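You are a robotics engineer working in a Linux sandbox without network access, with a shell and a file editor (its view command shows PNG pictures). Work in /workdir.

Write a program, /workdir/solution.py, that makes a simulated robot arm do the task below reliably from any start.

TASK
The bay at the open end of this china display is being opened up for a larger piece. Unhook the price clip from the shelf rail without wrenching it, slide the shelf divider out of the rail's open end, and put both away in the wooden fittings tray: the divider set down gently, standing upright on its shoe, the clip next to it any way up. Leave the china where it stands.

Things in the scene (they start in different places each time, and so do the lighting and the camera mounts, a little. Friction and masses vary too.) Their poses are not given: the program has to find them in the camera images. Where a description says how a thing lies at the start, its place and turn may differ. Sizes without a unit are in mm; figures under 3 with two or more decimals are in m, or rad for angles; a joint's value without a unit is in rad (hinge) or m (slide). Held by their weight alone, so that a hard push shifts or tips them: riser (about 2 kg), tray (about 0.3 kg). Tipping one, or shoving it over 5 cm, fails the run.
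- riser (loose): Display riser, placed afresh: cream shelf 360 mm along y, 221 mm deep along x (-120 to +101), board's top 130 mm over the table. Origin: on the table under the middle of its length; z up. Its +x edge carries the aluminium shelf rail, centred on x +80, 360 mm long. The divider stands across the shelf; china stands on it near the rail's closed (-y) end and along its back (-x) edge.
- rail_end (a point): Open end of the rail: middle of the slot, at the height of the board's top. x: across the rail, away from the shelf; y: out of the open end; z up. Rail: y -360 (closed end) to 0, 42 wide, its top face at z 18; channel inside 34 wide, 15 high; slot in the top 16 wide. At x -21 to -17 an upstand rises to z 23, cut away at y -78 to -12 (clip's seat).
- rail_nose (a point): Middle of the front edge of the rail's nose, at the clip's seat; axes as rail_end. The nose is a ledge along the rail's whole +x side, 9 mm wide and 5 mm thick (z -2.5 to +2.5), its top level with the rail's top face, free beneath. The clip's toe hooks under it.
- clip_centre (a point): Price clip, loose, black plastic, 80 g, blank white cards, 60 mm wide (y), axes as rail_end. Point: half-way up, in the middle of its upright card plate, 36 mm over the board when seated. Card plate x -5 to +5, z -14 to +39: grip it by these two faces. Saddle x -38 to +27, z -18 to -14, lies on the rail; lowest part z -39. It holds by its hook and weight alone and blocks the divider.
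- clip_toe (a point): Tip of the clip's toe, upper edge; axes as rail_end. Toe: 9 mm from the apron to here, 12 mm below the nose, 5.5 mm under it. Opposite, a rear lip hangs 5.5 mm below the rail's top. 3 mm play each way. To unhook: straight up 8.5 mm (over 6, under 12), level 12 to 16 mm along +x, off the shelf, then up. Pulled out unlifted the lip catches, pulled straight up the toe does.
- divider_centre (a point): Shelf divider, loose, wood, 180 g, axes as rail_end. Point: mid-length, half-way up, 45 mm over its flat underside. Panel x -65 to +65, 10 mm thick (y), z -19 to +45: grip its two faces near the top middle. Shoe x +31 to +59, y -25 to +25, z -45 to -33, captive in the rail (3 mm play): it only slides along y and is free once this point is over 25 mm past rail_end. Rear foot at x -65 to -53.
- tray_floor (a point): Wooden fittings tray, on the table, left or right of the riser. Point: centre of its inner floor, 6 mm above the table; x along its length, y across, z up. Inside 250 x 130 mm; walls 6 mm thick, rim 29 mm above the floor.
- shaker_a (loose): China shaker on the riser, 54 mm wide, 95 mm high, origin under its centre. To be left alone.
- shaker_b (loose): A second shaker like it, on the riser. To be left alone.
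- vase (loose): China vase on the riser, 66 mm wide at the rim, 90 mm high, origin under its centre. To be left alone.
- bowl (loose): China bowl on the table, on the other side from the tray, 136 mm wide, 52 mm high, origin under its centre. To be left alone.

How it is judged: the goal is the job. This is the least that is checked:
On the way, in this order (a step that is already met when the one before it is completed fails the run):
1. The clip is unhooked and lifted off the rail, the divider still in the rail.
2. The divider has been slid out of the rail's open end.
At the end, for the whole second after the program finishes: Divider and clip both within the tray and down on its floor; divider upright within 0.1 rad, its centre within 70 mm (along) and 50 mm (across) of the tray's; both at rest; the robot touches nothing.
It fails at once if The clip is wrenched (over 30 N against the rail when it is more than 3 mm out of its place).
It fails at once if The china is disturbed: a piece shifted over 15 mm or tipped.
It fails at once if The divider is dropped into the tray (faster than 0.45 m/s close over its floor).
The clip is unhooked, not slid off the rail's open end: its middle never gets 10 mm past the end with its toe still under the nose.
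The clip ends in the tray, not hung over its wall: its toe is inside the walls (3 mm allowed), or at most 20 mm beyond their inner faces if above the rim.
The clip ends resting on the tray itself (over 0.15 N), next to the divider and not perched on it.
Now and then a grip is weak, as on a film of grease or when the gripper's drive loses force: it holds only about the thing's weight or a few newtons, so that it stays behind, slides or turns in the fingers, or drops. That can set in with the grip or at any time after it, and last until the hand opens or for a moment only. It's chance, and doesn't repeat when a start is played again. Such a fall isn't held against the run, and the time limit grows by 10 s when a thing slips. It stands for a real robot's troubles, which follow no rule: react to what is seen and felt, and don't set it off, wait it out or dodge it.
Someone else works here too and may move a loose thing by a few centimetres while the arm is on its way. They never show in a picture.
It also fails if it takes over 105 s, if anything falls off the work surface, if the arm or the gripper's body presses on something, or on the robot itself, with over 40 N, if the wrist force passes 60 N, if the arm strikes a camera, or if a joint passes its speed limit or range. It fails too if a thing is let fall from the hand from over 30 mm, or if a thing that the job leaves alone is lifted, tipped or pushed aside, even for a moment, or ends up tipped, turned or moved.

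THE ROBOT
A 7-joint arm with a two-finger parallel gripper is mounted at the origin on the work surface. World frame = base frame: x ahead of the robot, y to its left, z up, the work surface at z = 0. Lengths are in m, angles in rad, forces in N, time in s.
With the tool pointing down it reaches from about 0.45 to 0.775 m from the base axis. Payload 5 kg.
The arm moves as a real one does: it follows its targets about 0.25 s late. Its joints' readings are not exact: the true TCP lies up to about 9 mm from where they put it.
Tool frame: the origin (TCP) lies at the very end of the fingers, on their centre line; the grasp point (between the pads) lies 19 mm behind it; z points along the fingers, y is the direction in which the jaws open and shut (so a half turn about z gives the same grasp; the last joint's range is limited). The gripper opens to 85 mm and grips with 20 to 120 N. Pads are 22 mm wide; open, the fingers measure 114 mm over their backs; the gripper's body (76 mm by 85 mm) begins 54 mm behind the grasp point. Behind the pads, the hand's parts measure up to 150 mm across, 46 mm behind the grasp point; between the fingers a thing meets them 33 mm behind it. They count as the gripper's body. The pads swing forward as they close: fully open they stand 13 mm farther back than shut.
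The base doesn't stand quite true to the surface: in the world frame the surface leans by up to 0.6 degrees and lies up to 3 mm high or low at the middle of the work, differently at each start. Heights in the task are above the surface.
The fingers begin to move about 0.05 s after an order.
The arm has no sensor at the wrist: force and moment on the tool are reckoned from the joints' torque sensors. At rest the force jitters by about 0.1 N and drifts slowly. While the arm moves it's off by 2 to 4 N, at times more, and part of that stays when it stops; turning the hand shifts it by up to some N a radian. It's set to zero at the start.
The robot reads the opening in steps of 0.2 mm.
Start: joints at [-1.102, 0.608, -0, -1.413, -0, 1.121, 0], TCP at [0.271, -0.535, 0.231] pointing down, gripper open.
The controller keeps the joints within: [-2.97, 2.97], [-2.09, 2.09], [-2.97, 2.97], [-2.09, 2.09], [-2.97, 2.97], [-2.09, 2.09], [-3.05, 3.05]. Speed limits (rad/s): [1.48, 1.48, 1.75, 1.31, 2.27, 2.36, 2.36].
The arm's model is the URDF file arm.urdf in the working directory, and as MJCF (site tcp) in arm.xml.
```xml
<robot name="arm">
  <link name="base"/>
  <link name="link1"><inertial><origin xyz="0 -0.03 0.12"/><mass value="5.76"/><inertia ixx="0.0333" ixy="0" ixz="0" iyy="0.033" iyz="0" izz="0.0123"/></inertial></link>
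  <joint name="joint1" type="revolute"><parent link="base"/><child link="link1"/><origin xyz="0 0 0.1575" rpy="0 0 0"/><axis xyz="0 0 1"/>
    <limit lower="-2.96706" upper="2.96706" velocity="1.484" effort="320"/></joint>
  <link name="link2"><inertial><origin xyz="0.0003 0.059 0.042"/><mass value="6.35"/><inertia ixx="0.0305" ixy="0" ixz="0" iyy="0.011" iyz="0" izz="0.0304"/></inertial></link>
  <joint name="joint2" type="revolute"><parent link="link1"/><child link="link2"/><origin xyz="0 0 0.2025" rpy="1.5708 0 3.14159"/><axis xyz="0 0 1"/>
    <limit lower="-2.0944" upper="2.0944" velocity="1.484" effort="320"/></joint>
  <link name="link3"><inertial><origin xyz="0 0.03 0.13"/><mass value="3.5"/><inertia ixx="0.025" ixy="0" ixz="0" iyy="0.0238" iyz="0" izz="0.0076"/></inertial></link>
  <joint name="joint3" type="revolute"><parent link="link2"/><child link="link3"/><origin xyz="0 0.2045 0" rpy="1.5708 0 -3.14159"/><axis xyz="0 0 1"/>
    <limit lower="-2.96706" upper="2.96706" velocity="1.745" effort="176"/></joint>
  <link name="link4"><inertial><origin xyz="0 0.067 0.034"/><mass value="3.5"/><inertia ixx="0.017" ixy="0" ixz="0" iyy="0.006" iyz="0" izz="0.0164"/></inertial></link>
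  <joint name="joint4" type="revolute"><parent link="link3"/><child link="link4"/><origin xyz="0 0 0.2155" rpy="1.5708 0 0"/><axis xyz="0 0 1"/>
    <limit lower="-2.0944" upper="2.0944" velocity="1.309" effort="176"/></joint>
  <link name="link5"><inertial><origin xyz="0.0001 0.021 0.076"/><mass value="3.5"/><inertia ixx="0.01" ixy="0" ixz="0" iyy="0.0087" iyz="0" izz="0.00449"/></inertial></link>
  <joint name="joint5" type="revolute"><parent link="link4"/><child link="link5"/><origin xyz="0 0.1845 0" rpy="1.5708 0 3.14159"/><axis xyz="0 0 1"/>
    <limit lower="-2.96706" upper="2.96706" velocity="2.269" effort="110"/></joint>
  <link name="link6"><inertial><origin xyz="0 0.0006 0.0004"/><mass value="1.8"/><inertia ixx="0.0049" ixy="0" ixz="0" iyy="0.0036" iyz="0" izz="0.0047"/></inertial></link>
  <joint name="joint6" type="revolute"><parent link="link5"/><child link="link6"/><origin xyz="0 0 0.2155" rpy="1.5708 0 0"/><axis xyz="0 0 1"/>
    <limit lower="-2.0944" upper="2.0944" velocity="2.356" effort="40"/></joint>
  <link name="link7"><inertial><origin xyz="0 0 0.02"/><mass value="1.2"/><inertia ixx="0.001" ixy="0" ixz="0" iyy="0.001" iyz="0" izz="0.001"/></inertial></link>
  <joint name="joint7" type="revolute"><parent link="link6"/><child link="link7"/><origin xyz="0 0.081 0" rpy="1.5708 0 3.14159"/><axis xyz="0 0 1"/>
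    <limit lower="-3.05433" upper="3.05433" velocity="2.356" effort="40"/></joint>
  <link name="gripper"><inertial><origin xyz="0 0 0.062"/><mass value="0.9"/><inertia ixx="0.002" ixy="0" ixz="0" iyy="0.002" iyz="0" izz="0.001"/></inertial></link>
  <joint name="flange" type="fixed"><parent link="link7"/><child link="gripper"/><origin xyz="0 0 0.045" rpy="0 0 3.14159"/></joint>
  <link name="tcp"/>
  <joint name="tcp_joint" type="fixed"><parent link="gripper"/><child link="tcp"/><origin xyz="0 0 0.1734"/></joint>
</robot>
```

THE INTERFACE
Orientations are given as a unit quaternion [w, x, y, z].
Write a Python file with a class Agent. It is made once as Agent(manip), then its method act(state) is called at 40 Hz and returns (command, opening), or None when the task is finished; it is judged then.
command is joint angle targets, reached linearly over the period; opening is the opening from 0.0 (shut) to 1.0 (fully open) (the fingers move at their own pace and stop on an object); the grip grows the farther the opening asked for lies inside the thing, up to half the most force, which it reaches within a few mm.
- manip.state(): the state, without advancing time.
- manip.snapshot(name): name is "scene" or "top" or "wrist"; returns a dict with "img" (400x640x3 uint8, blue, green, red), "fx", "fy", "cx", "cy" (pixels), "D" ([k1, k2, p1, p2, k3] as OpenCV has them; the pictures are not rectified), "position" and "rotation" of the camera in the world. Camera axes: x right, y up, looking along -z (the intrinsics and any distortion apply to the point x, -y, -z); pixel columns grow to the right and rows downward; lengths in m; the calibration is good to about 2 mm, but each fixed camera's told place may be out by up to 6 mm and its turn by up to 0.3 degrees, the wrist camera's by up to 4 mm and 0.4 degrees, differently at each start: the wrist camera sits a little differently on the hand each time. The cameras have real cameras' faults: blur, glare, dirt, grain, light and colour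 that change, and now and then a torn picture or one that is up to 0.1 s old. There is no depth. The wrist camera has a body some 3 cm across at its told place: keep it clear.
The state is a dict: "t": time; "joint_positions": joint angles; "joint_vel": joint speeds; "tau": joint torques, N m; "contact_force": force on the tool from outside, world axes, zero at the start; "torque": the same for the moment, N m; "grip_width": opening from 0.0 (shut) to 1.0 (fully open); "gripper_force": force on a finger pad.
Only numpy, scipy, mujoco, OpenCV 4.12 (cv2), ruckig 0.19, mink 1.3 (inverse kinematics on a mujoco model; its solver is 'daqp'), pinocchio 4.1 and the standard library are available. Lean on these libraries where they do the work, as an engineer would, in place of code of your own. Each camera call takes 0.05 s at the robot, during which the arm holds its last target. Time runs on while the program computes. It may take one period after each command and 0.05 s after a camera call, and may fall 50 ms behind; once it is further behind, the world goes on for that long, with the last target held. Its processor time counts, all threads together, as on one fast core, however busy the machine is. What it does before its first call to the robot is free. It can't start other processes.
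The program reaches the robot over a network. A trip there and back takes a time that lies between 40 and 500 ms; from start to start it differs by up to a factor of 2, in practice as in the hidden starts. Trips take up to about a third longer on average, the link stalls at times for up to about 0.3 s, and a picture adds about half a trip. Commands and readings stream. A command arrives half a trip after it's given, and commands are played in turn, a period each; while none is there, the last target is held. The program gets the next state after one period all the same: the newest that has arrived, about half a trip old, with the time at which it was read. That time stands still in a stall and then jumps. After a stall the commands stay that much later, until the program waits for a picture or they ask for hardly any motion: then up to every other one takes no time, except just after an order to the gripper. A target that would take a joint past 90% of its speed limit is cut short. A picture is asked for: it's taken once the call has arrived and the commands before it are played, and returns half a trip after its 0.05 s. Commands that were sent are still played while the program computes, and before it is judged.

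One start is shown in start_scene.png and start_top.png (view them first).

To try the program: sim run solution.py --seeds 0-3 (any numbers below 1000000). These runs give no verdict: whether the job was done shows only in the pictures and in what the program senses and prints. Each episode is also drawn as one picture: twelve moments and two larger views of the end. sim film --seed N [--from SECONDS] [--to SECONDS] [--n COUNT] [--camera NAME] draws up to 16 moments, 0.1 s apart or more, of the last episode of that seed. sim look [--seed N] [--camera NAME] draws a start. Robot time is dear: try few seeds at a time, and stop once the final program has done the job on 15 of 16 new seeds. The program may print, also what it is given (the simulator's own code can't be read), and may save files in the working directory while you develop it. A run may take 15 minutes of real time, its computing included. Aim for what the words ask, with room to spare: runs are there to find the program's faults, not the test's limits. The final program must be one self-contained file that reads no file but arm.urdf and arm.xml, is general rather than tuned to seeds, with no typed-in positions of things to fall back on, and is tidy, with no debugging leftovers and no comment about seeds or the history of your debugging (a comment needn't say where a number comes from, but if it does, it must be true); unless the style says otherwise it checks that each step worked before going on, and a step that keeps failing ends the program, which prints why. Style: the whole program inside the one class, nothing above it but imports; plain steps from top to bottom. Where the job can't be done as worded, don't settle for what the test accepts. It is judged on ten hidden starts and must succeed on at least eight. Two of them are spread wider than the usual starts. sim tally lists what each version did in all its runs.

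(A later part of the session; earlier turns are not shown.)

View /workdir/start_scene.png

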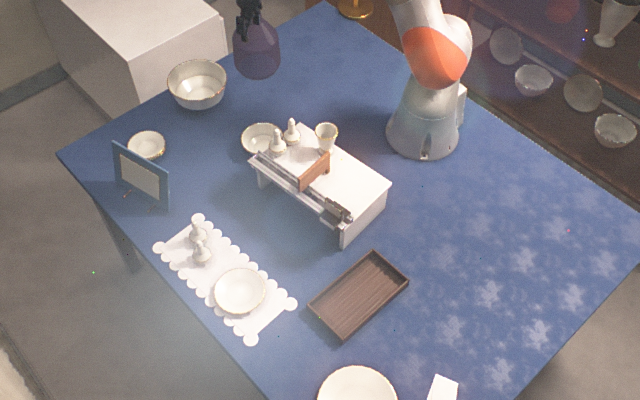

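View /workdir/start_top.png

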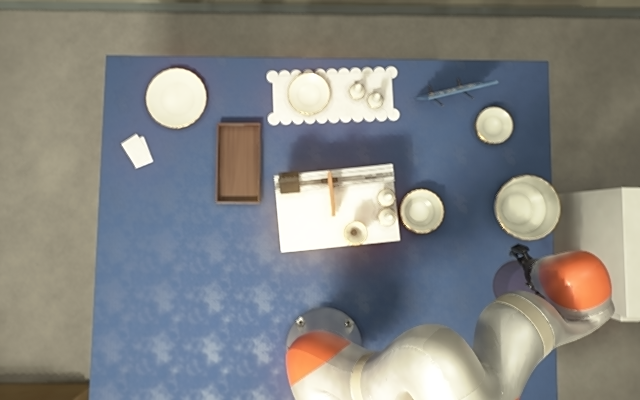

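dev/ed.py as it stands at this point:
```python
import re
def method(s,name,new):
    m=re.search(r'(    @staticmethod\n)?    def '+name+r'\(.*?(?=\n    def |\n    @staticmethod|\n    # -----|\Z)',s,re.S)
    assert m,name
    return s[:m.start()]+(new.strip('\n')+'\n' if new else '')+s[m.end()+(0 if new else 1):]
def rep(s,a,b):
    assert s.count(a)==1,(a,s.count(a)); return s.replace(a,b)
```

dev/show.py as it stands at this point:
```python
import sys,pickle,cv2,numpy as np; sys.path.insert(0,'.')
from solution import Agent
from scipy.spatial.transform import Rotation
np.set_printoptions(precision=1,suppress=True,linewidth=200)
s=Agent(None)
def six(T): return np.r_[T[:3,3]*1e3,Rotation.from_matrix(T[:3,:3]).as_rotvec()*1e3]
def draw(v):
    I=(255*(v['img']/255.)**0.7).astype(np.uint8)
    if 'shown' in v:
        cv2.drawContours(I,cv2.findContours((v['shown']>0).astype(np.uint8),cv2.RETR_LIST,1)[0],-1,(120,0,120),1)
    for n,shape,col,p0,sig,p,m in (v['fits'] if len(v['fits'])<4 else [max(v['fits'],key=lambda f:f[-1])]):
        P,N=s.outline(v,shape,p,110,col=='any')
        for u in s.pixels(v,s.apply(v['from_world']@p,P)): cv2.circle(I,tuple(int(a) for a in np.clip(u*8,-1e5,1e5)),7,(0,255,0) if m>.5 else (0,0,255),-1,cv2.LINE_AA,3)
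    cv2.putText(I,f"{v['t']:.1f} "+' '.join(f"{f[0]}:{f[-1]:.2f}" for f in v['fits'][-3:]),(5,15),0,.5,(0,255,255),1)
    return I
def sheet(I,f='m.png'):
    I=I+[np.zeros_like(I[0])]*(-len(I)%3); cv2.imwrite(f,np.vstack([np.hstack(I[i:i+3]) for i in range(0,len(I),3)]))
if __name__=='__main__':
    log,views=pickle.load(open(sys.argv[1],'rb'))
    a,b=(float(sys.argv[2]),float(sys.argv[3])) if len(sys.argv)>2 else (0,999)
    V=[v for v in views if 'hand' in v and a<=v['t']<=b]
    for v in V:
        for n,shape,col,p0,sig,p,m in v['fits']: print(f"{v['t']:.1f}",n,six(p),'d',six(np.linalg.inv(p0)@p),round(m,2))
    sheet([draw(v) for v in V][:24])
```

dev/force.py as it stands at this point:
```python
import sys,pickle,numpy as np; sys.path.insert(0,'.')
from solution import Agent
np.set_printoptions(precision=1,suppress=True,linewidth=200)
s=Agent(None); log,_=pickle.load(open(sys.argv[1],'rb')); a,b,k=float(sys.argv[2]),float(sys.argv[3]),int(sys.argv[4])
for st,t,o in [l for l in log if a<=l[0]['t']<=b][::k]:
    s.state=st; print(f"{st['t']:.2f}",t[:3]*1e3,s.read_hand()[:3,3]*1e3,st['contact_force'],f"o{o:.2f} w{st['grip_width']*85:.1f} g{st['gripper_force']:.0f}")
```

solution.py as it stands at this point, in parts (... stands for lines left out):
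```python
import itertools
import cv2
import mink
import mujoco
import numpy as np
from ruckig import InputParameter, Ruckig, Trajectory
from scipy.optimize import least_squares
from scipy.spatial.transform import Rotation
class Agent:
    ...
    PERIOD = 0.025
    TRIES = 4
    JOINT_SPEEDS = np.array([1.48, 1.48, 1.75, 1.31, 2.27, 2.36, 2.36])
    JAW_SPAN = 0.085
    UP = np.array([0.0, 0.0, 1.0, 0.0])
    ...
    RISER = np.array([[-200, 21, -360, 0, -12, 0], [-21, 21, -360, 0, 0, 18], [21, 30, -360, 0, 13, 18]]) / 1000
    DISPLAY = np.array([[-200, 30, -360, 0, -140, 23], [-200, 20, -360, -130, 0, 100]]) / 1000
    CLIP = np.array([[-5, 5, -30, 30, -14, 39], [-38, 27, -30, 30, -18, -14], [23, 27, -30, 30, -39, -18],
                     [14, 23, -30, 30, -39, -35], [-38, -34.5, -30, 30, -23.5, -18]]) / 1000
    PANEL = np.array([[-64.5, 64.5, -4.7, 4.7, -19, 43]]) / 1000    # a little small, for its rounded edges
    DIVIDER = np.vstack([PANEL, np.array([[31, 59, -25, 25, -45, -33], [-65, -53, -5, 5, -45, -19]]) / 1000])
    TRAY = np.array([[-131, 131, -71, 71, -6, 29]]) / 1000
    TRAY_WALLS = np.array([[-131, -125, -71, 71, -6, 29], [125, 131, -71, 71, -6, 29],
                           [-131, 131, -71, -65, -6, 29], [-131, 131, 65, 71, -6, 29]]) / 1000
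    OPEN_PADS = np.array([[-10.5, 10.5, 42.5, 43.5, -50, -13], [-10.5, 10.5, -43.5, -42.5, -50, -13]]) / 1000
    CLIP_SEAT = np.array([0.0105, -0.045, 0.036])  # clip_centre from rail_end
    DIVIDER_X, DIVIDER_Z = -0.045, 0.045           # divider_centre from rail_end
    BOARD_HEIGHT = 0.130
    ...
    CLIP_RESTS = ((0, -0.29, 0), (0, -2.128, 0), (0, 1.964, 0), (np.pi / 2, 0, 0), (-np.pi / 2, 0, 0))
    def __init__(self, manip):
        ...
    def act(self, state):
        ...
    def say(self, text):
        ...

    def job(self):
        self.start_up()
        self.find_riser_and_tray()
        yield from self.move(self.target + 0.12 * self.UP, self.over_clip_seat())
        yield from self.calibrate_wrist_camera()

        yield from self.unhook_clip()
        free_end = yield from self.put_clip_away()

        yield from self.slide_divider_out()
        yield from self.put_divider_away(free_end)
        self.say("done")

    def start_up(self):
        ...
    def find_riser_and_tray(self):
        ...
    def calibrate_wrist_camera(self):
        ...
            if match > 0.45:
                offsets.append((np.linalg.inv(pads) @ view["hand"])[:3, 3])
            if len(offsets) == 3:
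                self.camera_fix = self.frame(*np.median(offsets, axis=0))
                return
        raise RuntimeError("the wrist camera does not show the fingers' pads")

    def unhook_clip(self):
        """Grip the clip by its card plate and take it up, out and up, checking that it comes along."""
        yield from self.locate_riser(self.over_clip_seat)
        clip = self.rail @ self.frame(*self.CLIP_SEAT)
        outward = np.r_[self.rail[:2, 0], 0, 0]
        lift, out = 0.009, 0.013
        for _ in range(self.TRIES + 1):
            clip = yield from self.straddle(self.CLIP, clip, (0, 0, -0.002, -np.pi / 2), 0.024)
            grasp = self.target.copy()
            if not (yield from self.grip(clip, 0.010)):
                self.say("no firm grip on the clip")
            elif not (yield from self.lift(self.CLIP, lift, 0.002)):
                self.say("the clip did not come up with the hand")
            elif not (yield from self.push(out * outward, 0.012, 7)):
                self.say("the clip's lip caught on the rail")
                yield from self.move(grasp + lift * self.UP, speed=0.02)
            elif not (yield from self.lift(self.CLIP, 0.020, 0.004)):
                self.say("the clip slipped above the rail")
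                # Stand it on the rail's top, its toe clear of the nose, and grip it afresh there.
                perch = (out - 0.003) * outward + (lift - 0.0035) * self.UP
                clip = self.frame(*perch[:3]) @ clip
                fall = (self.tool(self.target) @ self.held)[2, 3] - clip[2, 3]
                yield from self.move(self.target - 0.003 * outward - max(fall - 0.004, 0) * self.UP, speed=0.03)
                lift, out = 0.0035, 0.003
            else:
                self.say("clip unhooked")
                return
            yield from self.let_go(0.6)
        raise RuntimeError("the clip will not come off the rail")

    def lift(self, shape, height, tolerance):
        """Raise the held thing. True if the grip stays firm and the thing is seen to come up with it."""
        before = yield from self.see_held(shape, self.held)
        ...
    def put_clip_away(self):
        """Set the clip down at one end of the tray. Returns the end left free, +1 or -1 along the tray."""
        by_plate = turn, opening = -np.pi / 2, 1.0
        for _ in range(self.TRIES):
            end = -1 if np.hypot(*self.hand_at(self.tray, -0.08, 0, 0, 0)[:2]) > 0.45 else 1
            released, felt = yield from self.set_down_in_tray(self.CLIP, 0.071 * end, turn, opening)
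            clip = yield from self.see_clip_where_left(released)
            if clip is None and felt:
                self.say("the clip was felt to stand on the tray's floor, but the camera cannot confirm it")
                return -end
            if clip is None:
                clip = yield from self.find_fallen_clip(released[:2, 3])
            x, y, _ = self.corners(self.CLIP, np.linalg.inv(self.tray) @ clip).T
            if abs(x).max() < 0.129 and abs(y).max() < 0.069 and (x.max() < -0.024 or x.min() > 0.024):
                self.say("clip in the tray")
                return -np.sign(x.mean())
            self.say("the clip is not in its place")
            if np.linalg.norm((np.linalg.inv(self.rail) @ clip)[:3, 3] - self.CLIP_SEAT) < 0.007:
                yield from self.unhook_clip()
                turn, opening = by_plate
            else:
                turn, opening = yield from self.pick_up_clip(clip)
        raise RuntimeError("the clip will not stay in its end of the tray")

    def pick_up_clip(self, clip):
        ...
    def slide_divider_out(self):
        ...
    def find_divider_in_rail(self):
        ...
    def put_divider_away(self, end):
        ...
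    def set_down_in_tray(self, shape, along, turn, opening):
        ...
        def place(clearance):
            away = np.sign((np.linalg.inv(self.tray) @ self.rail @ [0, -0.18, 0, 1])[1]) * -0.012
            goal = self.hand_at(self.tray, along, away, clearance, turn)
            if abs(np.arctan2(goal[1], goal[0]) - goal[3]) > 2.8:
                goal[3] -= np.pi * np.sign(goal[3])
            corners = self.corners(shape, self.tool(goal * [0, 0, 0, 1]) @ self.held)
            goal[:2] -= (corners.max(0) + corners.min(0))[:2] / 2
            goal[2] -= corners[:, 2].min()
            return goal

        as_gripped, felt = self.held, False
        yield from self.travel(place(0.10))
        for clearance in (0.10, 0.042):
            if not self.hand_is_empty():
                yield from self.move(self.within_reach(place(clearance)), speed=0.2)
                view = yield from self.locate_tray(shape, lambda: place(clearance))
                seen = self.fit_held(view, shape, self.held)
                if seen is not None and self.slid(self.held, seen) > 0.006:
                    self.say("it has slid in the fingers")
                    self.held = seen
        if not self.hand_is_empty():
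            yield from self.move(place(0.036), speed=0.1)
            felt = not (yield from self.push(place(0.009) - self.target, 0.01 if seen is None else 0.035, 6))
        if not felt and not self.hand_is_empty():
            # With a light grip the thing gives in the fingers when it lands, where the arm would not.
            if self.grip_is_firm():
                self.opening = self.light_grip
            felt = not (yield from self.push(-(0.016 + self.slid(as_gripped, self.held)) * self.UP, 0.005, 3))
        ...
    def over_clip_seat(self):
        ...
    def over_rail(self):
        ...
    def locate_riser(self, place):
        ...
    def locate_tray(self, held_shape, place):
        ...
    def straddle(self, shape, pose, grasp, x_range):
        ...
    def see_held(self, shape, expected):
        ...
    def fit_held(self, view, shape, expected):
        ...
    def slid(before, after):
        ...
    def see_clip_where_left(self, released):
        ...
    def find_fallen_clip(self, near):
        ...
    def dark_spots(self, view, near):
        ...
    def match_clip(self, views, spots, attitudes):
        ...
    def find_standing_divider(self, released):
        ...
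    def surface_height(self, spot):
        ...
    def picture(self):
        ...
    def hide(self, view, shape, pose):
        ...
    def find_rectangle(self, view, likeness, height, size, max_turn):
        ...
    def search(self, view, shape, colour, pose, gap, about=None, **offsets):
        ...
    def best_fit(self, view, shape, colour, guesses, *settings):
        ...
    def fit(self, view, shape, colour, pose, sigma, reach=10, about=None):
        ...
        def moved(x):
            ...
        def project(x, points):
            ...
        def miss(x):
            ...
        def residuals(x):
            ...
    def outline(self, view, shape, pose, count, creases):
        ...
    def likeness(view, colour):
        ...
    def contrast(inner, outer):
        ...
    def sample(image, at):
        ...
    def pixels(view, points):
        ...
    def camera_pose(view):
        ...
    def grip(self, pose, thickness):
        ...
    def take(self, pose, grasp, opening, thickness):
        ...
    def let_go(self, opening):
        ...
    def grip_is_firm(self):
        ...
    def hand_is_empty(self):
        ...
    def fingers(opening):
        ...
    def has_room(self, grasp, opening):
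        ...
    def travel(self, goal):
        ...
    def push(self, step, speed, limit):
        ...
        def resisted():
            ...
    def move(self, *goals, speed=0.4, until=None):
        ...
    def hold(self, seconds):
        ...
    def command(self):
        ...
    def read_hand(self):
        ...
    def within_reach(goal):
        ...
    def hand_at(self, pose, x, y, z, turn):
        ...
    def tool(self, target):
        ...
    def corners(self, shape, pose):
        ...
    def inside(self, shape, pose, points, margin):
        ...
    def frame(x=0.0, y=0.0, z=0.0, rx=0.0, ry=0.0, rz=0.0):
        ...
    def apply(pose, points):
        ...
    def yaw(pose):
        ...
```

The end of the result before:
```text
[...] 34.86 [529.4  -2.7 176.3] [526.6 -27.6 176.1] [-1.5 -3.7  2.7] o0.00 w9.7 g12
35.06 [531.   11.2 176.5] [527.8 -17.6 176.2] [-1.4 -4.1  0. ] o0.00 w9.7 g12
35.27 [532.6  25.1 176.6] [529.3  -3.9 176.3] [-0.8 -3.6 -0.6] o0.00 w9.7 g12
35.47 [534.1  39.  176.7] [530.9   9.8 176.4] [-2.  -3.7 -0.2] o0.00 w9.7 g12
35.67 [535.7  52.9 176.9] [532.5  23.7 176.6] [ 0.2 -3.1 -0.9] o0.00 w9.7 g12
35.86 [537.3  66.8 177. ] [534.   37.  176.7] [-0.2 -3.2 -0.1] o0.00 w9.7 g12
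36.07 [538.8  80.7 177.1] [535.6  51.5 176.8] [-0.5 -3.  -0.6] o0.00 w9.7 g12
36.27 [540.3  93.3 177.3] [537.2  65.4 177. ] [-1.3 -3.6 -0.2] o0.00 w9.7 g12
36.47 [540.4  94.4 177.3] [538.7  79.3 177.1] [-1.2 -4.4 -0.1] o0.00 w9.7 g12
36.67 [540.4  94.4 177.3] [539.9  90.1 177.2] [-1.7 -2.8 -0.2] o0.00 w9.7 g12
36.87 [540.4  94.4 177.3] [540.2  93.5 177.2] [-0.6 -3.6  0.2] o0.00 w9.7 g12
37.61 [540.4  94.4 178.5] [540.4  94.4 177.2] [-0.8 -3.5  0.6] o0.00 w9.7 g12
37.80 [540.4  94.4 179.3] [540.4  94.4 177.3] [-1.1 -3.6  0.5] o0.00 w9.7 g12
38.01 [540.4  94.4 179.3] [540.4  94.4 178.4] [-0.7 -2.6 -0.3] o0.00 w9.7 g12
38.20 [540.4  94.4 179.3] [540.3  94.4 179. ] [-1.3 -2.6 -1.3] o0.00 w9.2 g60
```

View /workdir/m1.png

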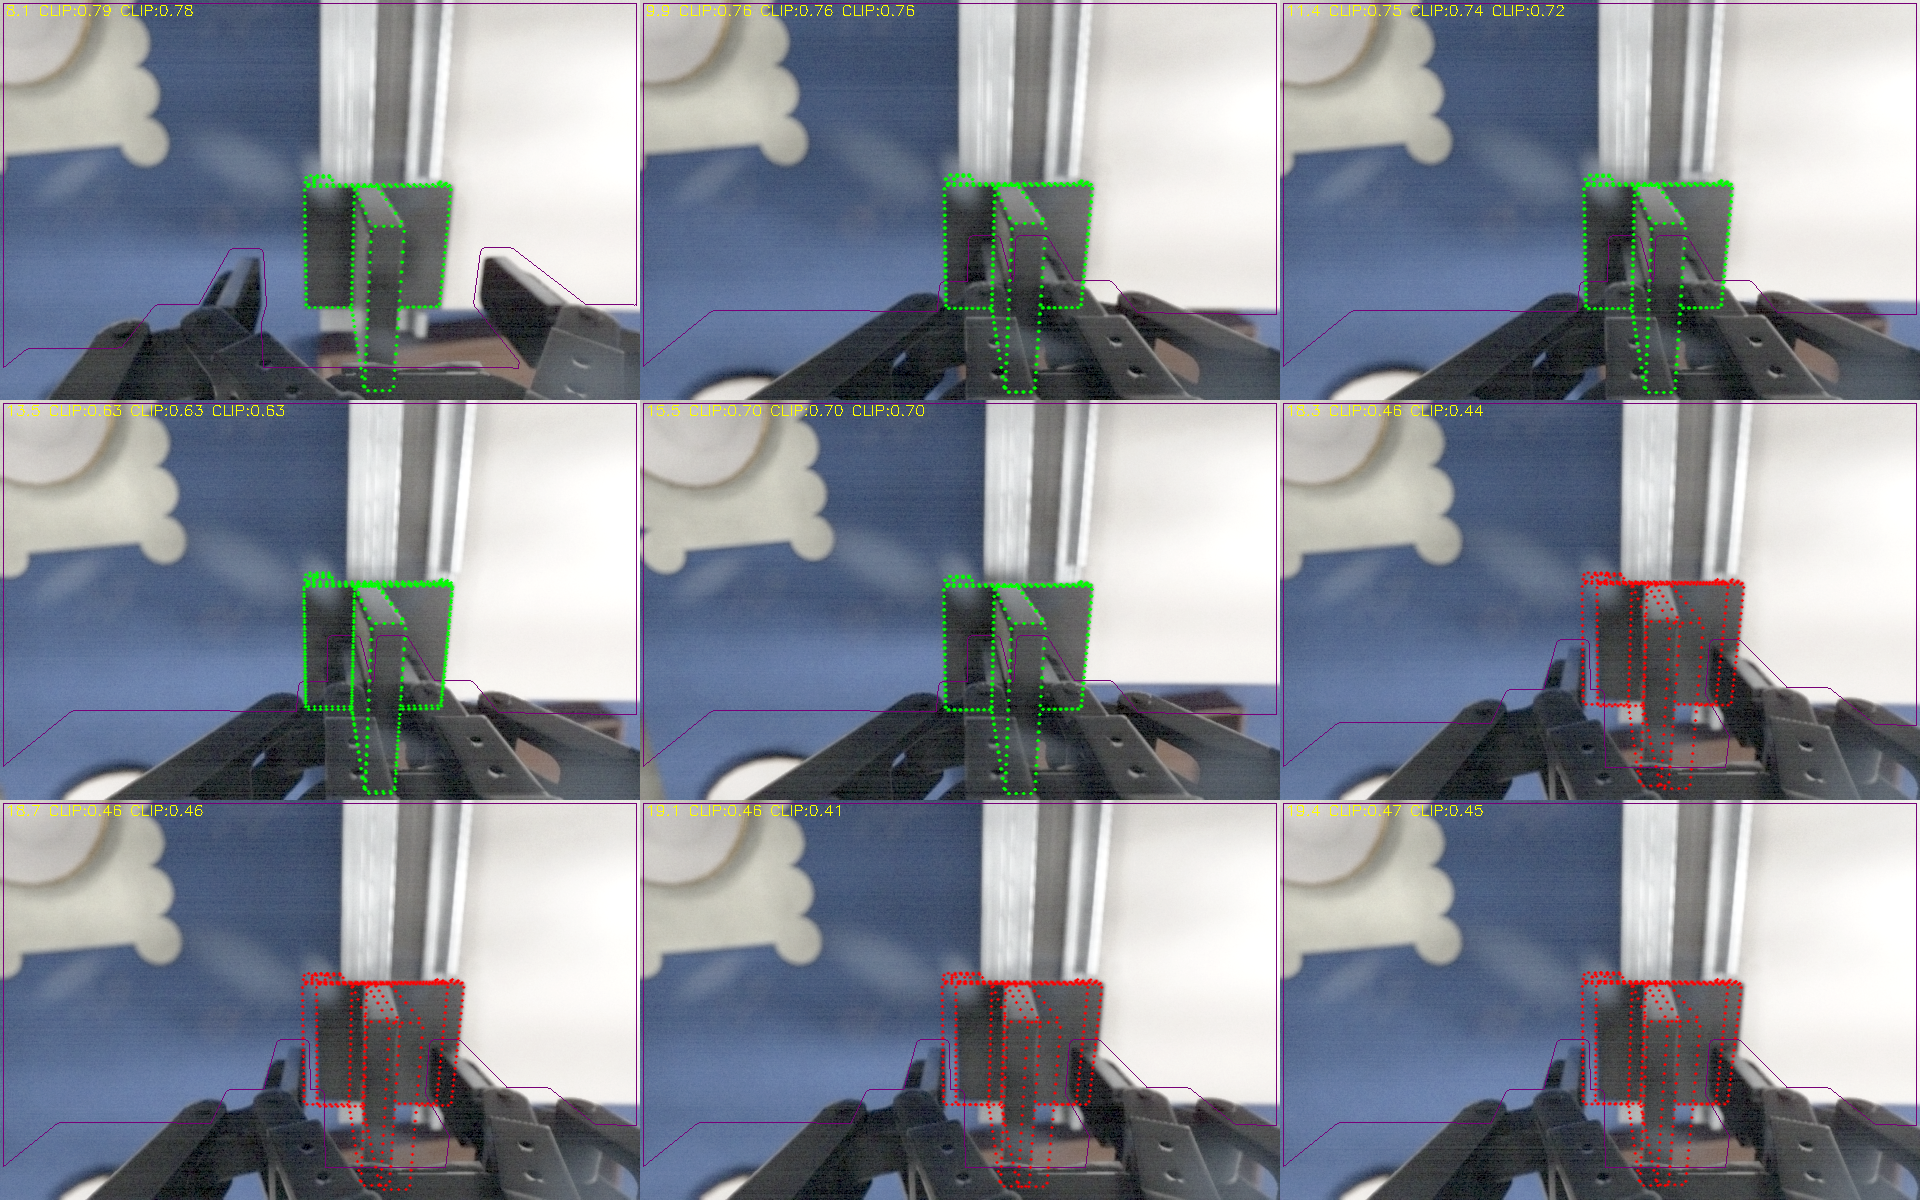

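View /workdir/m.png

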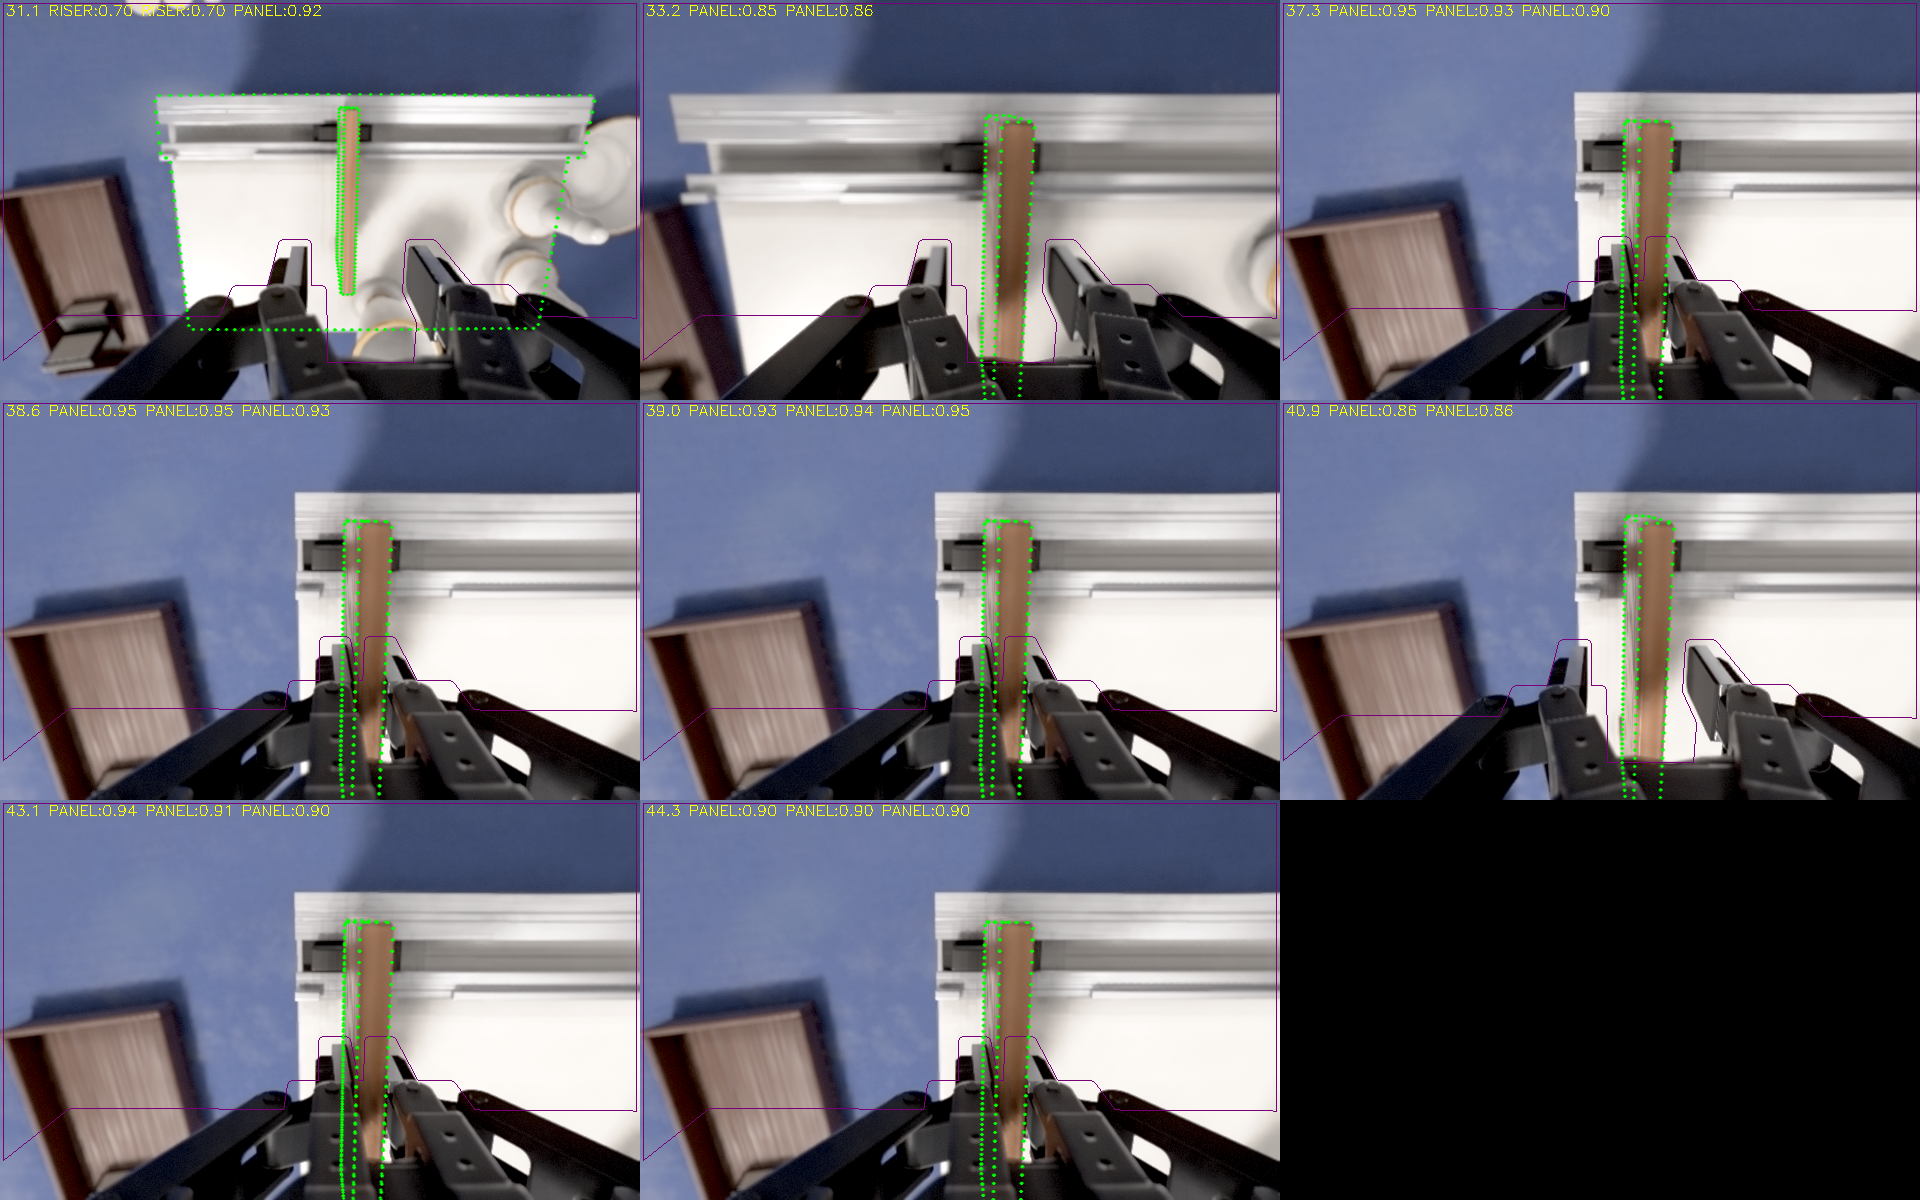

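```bash
cd /workdir; python - <<'E'
import sys; sys.path.insert(0,'dev')
from ed import *
s=open('solution.py').read()
s=method(s,'unhook_clip','''
    def unhook_clip(self):
        """Grip the clip by its card plate and take it up, out and up, checking that it comes along."""
        self.opening = 1.0
        yield from self.locate_riser(self.over_clip_seat)
        clip = self.rail @ self.frame(*self.CLIP_SEAT)
        outward = np.r_[self.rail[:2, 0], 0, 0]
        for _ in range(self.TRIES + 1):
            clip = yield from self.straddle(self.CLIP, clip, (0, 0, -0.003, -np.pi / 2), 0.024)
            grasp = self.target.copy()
            if not (yield from self.grip(clip, 0.010)):
                self.say("no firm grip on the clip")
            elif not (yield from self.lift(self.CLIP, 0.009, 0.002)):
                self.say("the clip did not come up with the hand")
            elif not (yield from self.push(0.013 * outward, 0.012, 7)):
                self.say("the clip's lip caught on the rail")
            elif not (yield from self.lift(self.CLIP, 0.020, 0.004)):
                self.say("the grip on the clip gave way above the rail")
                above_seat = (self.tool(self.target) @ self.held)[2, 3] - clip[2, 3]
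                yield from self.push(-max(above_seat - 0.008, 0) * self.UP, 0.012, 8)
            else:
                self.say("clip unhooked")
                return
            # Back to its seat, to be gripped afresh.
            yield from self.push((grasp - self.target) * [1, 1, 0, 0], 0.012, 7)
            yield from self.let_go(1.0)
        raise RuntimeError("the clip will not come off the rail")
''')
s=rep(s,'''            if np.linalg.norm((np.linalg.inv(self.rail) @ clip)[:3, 3] - self.CLIP_SEAT) < 0.007:
                yield from self.unhook_clip()
                turn, opening = by_plate
            else:
                turn, opening = yield from self.pick_up_clip(clip)
''','''            off_seat = np.linalg.norm((np.linalg.inv(self.rail) @ clip)[:3, 3] - self.CLIP_SEAT)
            if off_seat < 0.007 and abs(clip[2, 0]) < 0.06:
                yield from self.unhook_clip()
                turn, opening = by_plate
            else:
                turn, opening = yield from self.pick_up_clip(clip)
                if off_seat < 0.025:    # perched on the rail, its toe may still be under the nose
                    yield from self.push(0.002 * self.UP, 0.02, 14)
                    yield from self.push(0.012 * np.r_[self.rail[:2, 0], 0, 0], 0.012, 7)
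''')
s=rep(s,"place(0.009) - self.target","place(0.011) - self.target")
s=rep(s,"-(0.016 + self.slid","-(0.017 + self.slid")
open('solution.py','w').write(s)
E
cat > dev/inj.py <<'E'
    mode=None; n=0; done=False
    def command(s):
        q,o=super().command()
        if s.mode is None and hasattr(s,'tray'): s.mode='L' if s.tray[1,3]>0 else 'R'
        if s.held is not None and hasattr(s,'rail'):
            p=(np.linalg.inv(s.rail)@np.r_[s.target[:3],1])[:3]; clip=abs(s.target[3]-s.yaw(s.rail)+1.57)<.7 and not getattr(s,'div',0)
            if s.mode=='L' and clip and not s.done and p[2]>0.085: s.n=8; s.done=True      # falls back on the rail
            if s.mode=='R' and clip and not s.done and p[1]<-0.42: s.n=8; s.done=True       # falls near the tray
            if getattr(s,'div',0)==1 and p[1]>0.03 and p[2]>0.09: s.div=2; s.k=2
        if s.n: s.n-=1; return q,0.3
        if getattr(s,'k',0): s.k-=1; return q,0.128
        return q,o
    def slide_divider_out(s):
        s.div=1; yield from super().slide_divider_out()
E
cat solution.py dev/shim.py > dev/run.py; sim run dev/run.py --seeds 6;  cat solution.py dev/shim.py dev/inj.py > dev/run2.py; sim run dev/run2.py --seeds 7,2
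```

```text
seed 6: ran (53.76 s, 3.11 s of it while the program computed)
  peaks (forces smoothed over 0.04 s; joint_speed as a share of its limit): {'wrist_N': 19.76, 'joint_speed': 0.75}
  printed:
     15.1 clip unhooked   [ -0.3 0.3]
     26.7 clip in the tray   [ 1.9 0.2 rel z4.5 g7 Fmax21]
     40.3 divider out of the rail   [ 0.1]
     51.6 divider upright in the tray   [ -0.1 -0.3 rel z3.2 g7 Fmax21]
     51.6 done   []
    file data/r_1799220295_4453.pkl trip 0.12
seed 6 drawn, picture: /workdir/pics/film_20_6.png
1 run
seed 7: ran (64.15 s, 3.57 s of it while the program computed)
  peaks (forces smoothed over 0.04 s; joint_speed as a share of its limit): {'wrist_N': 14.59, 'joint_speed': 0.6}
  printed:
     14.7 clip unhooked   [ -0.3 0.1]
     15.8 it fell from the hand   []
     18.2 the clip is not in its place   [ rel z196.9 g0 Fmax2]
     38.1 clip in the tray   [ 0.2 0.4 rel z-6.7 g10 Fmax16]
     50.5 divider out of the rail   [ 0.2]
     52.8 it has slid in the fingers   [ 13.9]
     61.8 divider upright in the tray   [ -0.3 13.9 rel z3.4 g5 Fmax15]
     61.8 done   []
    file data/r_1799220464_3858.pkl trip 0.09
seed 2: ran (71.91 s, 6.71 s of it while the program computed)
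  peaks (forces smoothed over 0.04 s; joint_speed as a share of its limit): {'wrist_N': 16.68, 'joint_speed': 0.58}
  printed:
     14.5 clip unhooked   [ -0.0 0.7]
     17.7 it fell from the hand   []
     24.6 the clip is not in its place   [ rel z259.5 g0 Fmax2]
     43.0 clip in the tray   [ -1.1 1.1 rel z-25.7 g7 Fmax17]
     55.5 divider out of the rail   [ 0.2]
     60.0 it has slid in the fingers   [ 15.6]
     69.9 divider upright in the tray   [ 3.7 15.6 rel z0.1 g5 Fmax19]
     69.9 done   []
    file data/r_1799220489_4051.pkl trip 0.1
seed 2 drawn, picture: /workdir/pics/film_22_2.png
seed 7 drawn, picture: /workdir/pics/film_22_7.png
2 run
```

View /workdir/pics/film_22_2.png

View /workdir/pics/film_22_7.png

```bash
cd /workdir; python dev/show.py data/r_1799220464_3858.pkl 15 39 | cut -c1-120 | head -8; python dev/force.py data/r_1799220464_3858.pkl 21 28 12
```

View /workdir/m.png

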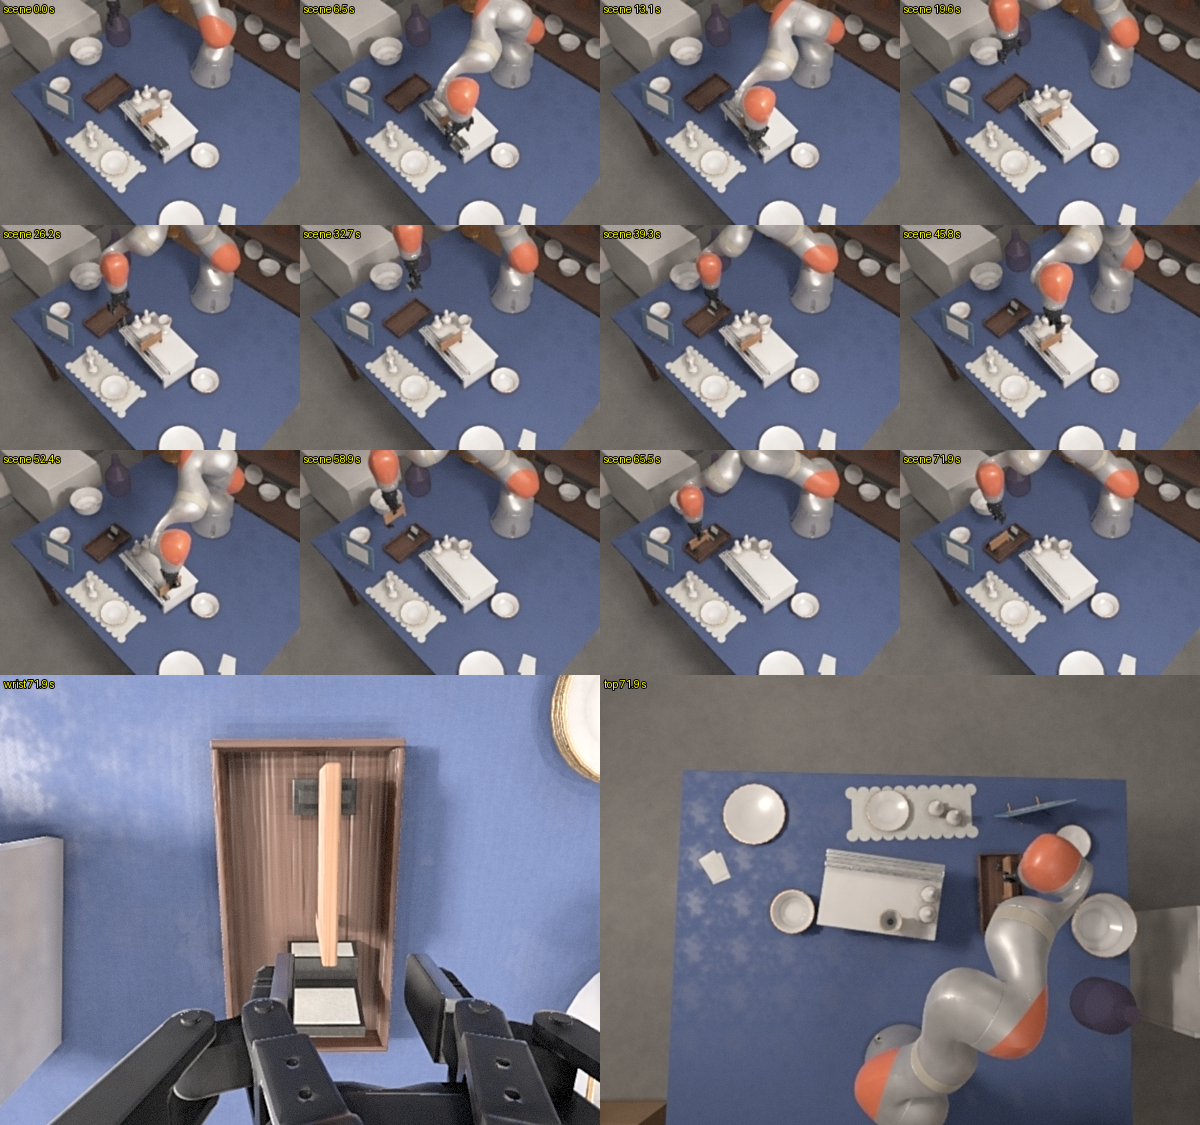

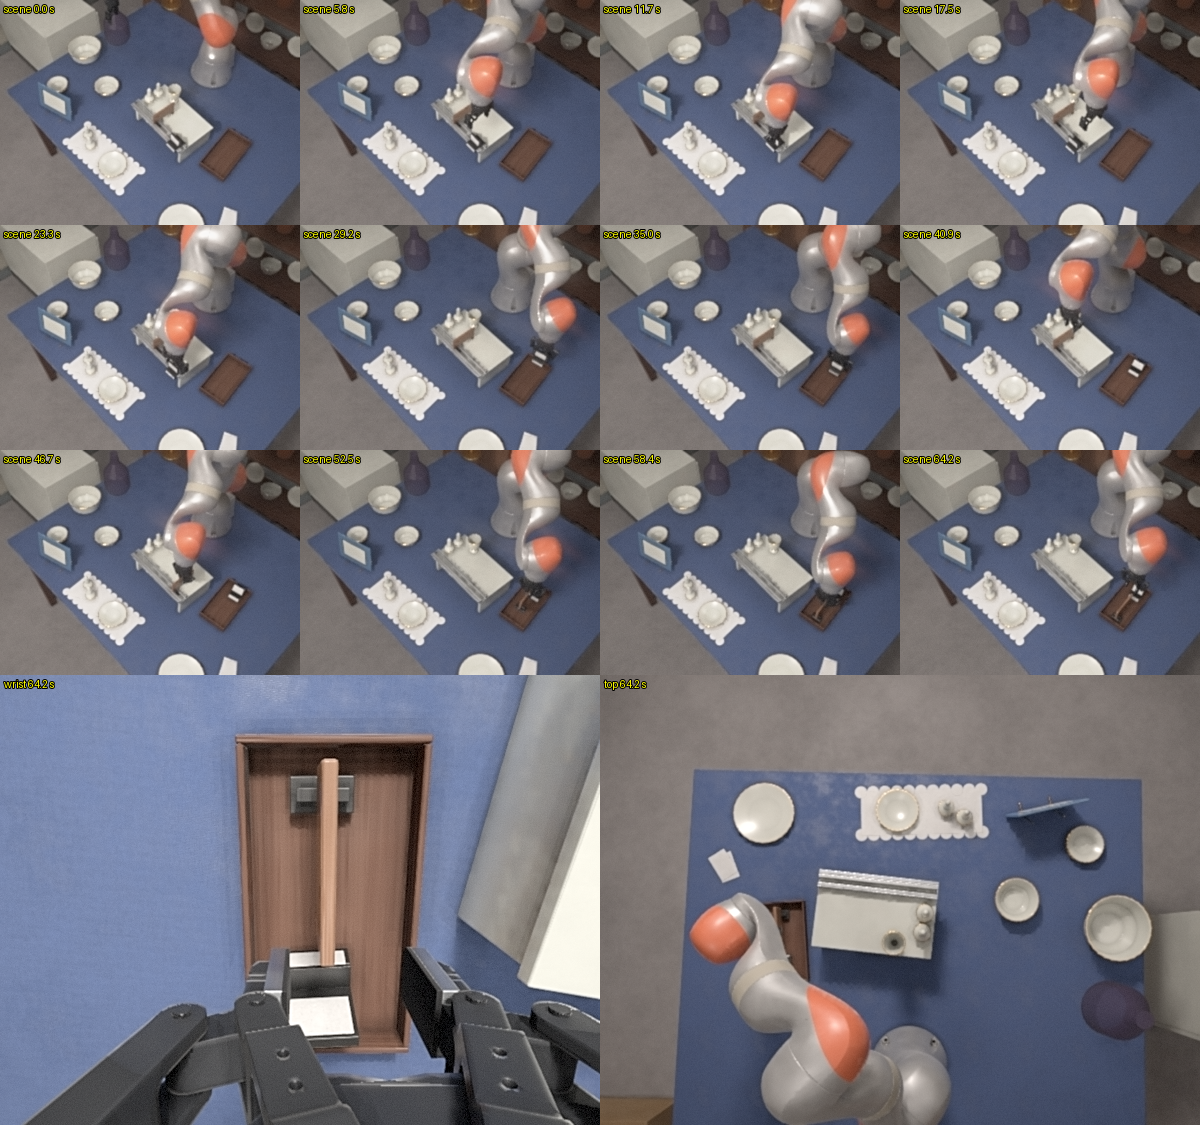

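```text
18.4 CLIP [575.  241.2 164.2   1.9  45.7 -69.2] d [-1.9  4.4 -0.6 -0.  45.7 15.4] 0.55
18.4 CLIP [587.9 239.7 165.8   7.9 126.8 -45. ] d [ 3.2  4.  -1.6 -0.  -3.  39.5] 0.88
18.4 CLIP [587.9 239.7 166.    7.9 126.3 -45.4] d [-0.7  3.9 -1.9 -0.  -3.4 39.2] 0.88
18.4 CLIP [590.5 239.1 169.8  15.2 279.9 -32.7] d [ -2.6   3.6   1.6   0.  150.3  51.3] 0.76
29.4 TRAY [375.3 403.4   1.4   0.    0.   94.8] d [  0.   -0.4  -4.6   0.    0.  -14.4] 1.0
29.4 CLIP [311.  409.  148.2  -2.9 129.3 122.1] d [-0.1  0.2 -0.2 -1.6  2.6 12.6] 0.65
29.4 CLIP [310.9 409.  148.   -3.1 130.1 122. ] d [  0.2   0.3  -0.3  -1.9 -21.5  12.6] 0.65
29.4 CLIP [310.9 408.9 148.1  -3.7 131.3 132.9] d [-0.1 -0.1 -0.  -1.4  2.1 10.7] 0.71
21.01 [587.9 239.7 234.5] [587.9 239.7 241.4] [-2.2  1.8  1.6] o0.95 w80.8 g0
21.31 [587.9 239.7 231.7] [587.9 239.7 235.1] [-2.9  0.5  1.9] o0.95 w80.8 g0
21.61 [587.9 239.7 219.7] [587.9 239.7 232.5] [-2.4  0.7  2. ] o0.95 w80.8 g0
21.91 [587.9 239.7 207.7] [587.9 239.7 222.4] [-0.9  1.1  1.2] o0.95 w80.8 g0
22.21 [587.9 239.7 195.7] [587.9 239.7 210.5] [-1.8  1.8  0.7] o0.95 w80.8 g0
22.51 [587.9 239.7 183.7] [587.9 239.7 198.6] [-1.4  1.2  1.7] o0.95 w80.8 g0
22.81 [587.9 239.7 171.7] [587.9 239.7 186.5] [-0.8  1.5  1. ] o0.95 w80.8 g0
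23.11 [587.9 239.7 160.2] [587.9 239.7 174.5] [-1.6  0.9  2.2] o0.95 w80.8 g0
23.41 [587.9 239.7 159.5] [587.9 239.7 163.2] [-2.5  1.2 -0.1] o0.95 w80.8 g0
23.71 [587.9 239.7 159.5] [587.9 239.7 159.9] [-2.   1.3 -0.7] o0.00 w80.8 g0
24.01 [587.9 239.7 159.5] [588.  239.7 159.8] [-3.1 -0.   5.1] o0.00 w58.9 g63
24.31 [587.9 239.7 161.4] [588.  239.7 159.8] [-2.9 -0.1  5.5] o0.00 w58.9 g63
24.61 [587.9 239.7 161.5] [587.9 239.6 160.6] [-2.7  0.5 -2.3] o0.00 w58.9 g64
24.91 [589.1 239.6 161.5] [587.8 239.7 161.3] [-2.4  0.3 -2. ] o0.00 w58.9 g64
25.21 [592.7 239.3 161.5] [588.7 239.6 161.4] [-2.9  0.2 -1.8] o0.00 w58.9 g64
25.51 [596.3 239.  161.5] [591.9 239.3 161.5] [-3.2  1.2  0.3] o0.00 w58.8 g64
25.81 [599.8 238.7 161.5] [595.5 239.1 161.5] [-3.5  0.8 -0.2] o0.00 w58.8 g64
26.11 [599.8 238.7 161.5] [598.8 238.7 161.4] [-3.5  0.9 -0.5] o0.00 w58.8 g64
26.41 [599.8 238.7 164.9] [599.7 238.7 161.4] [-4.2  1.3 -0.6] o0.00 w58.8 g64
26.71 [599.8 238.7 215.5] [599.7 238.6 164.8] [-2.5  1.3 -3.3] o0.00 w58.8 g64
27.01 [578.1 251.5 238.9] [600.  238.9 203.3] [-1.6  1.2 -0.9] o0.00 w58.8 g64
27.31 [489.8 303.5 238.9] [583.3 248.8 234.2] [ 1.7 -1.5 -0.2] o0.00 w58.8 g64
27.61 [386.6 364.3 238.9] [510.8 293.6 238.8] [0.1 0.7 0.6] o0.00 w58.8 g64
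27.91 [318.2 404.6 237.9] [411.6 353.  239.1] [-1.6 -0.1  0. ] o0.00 w58.8 g64
```

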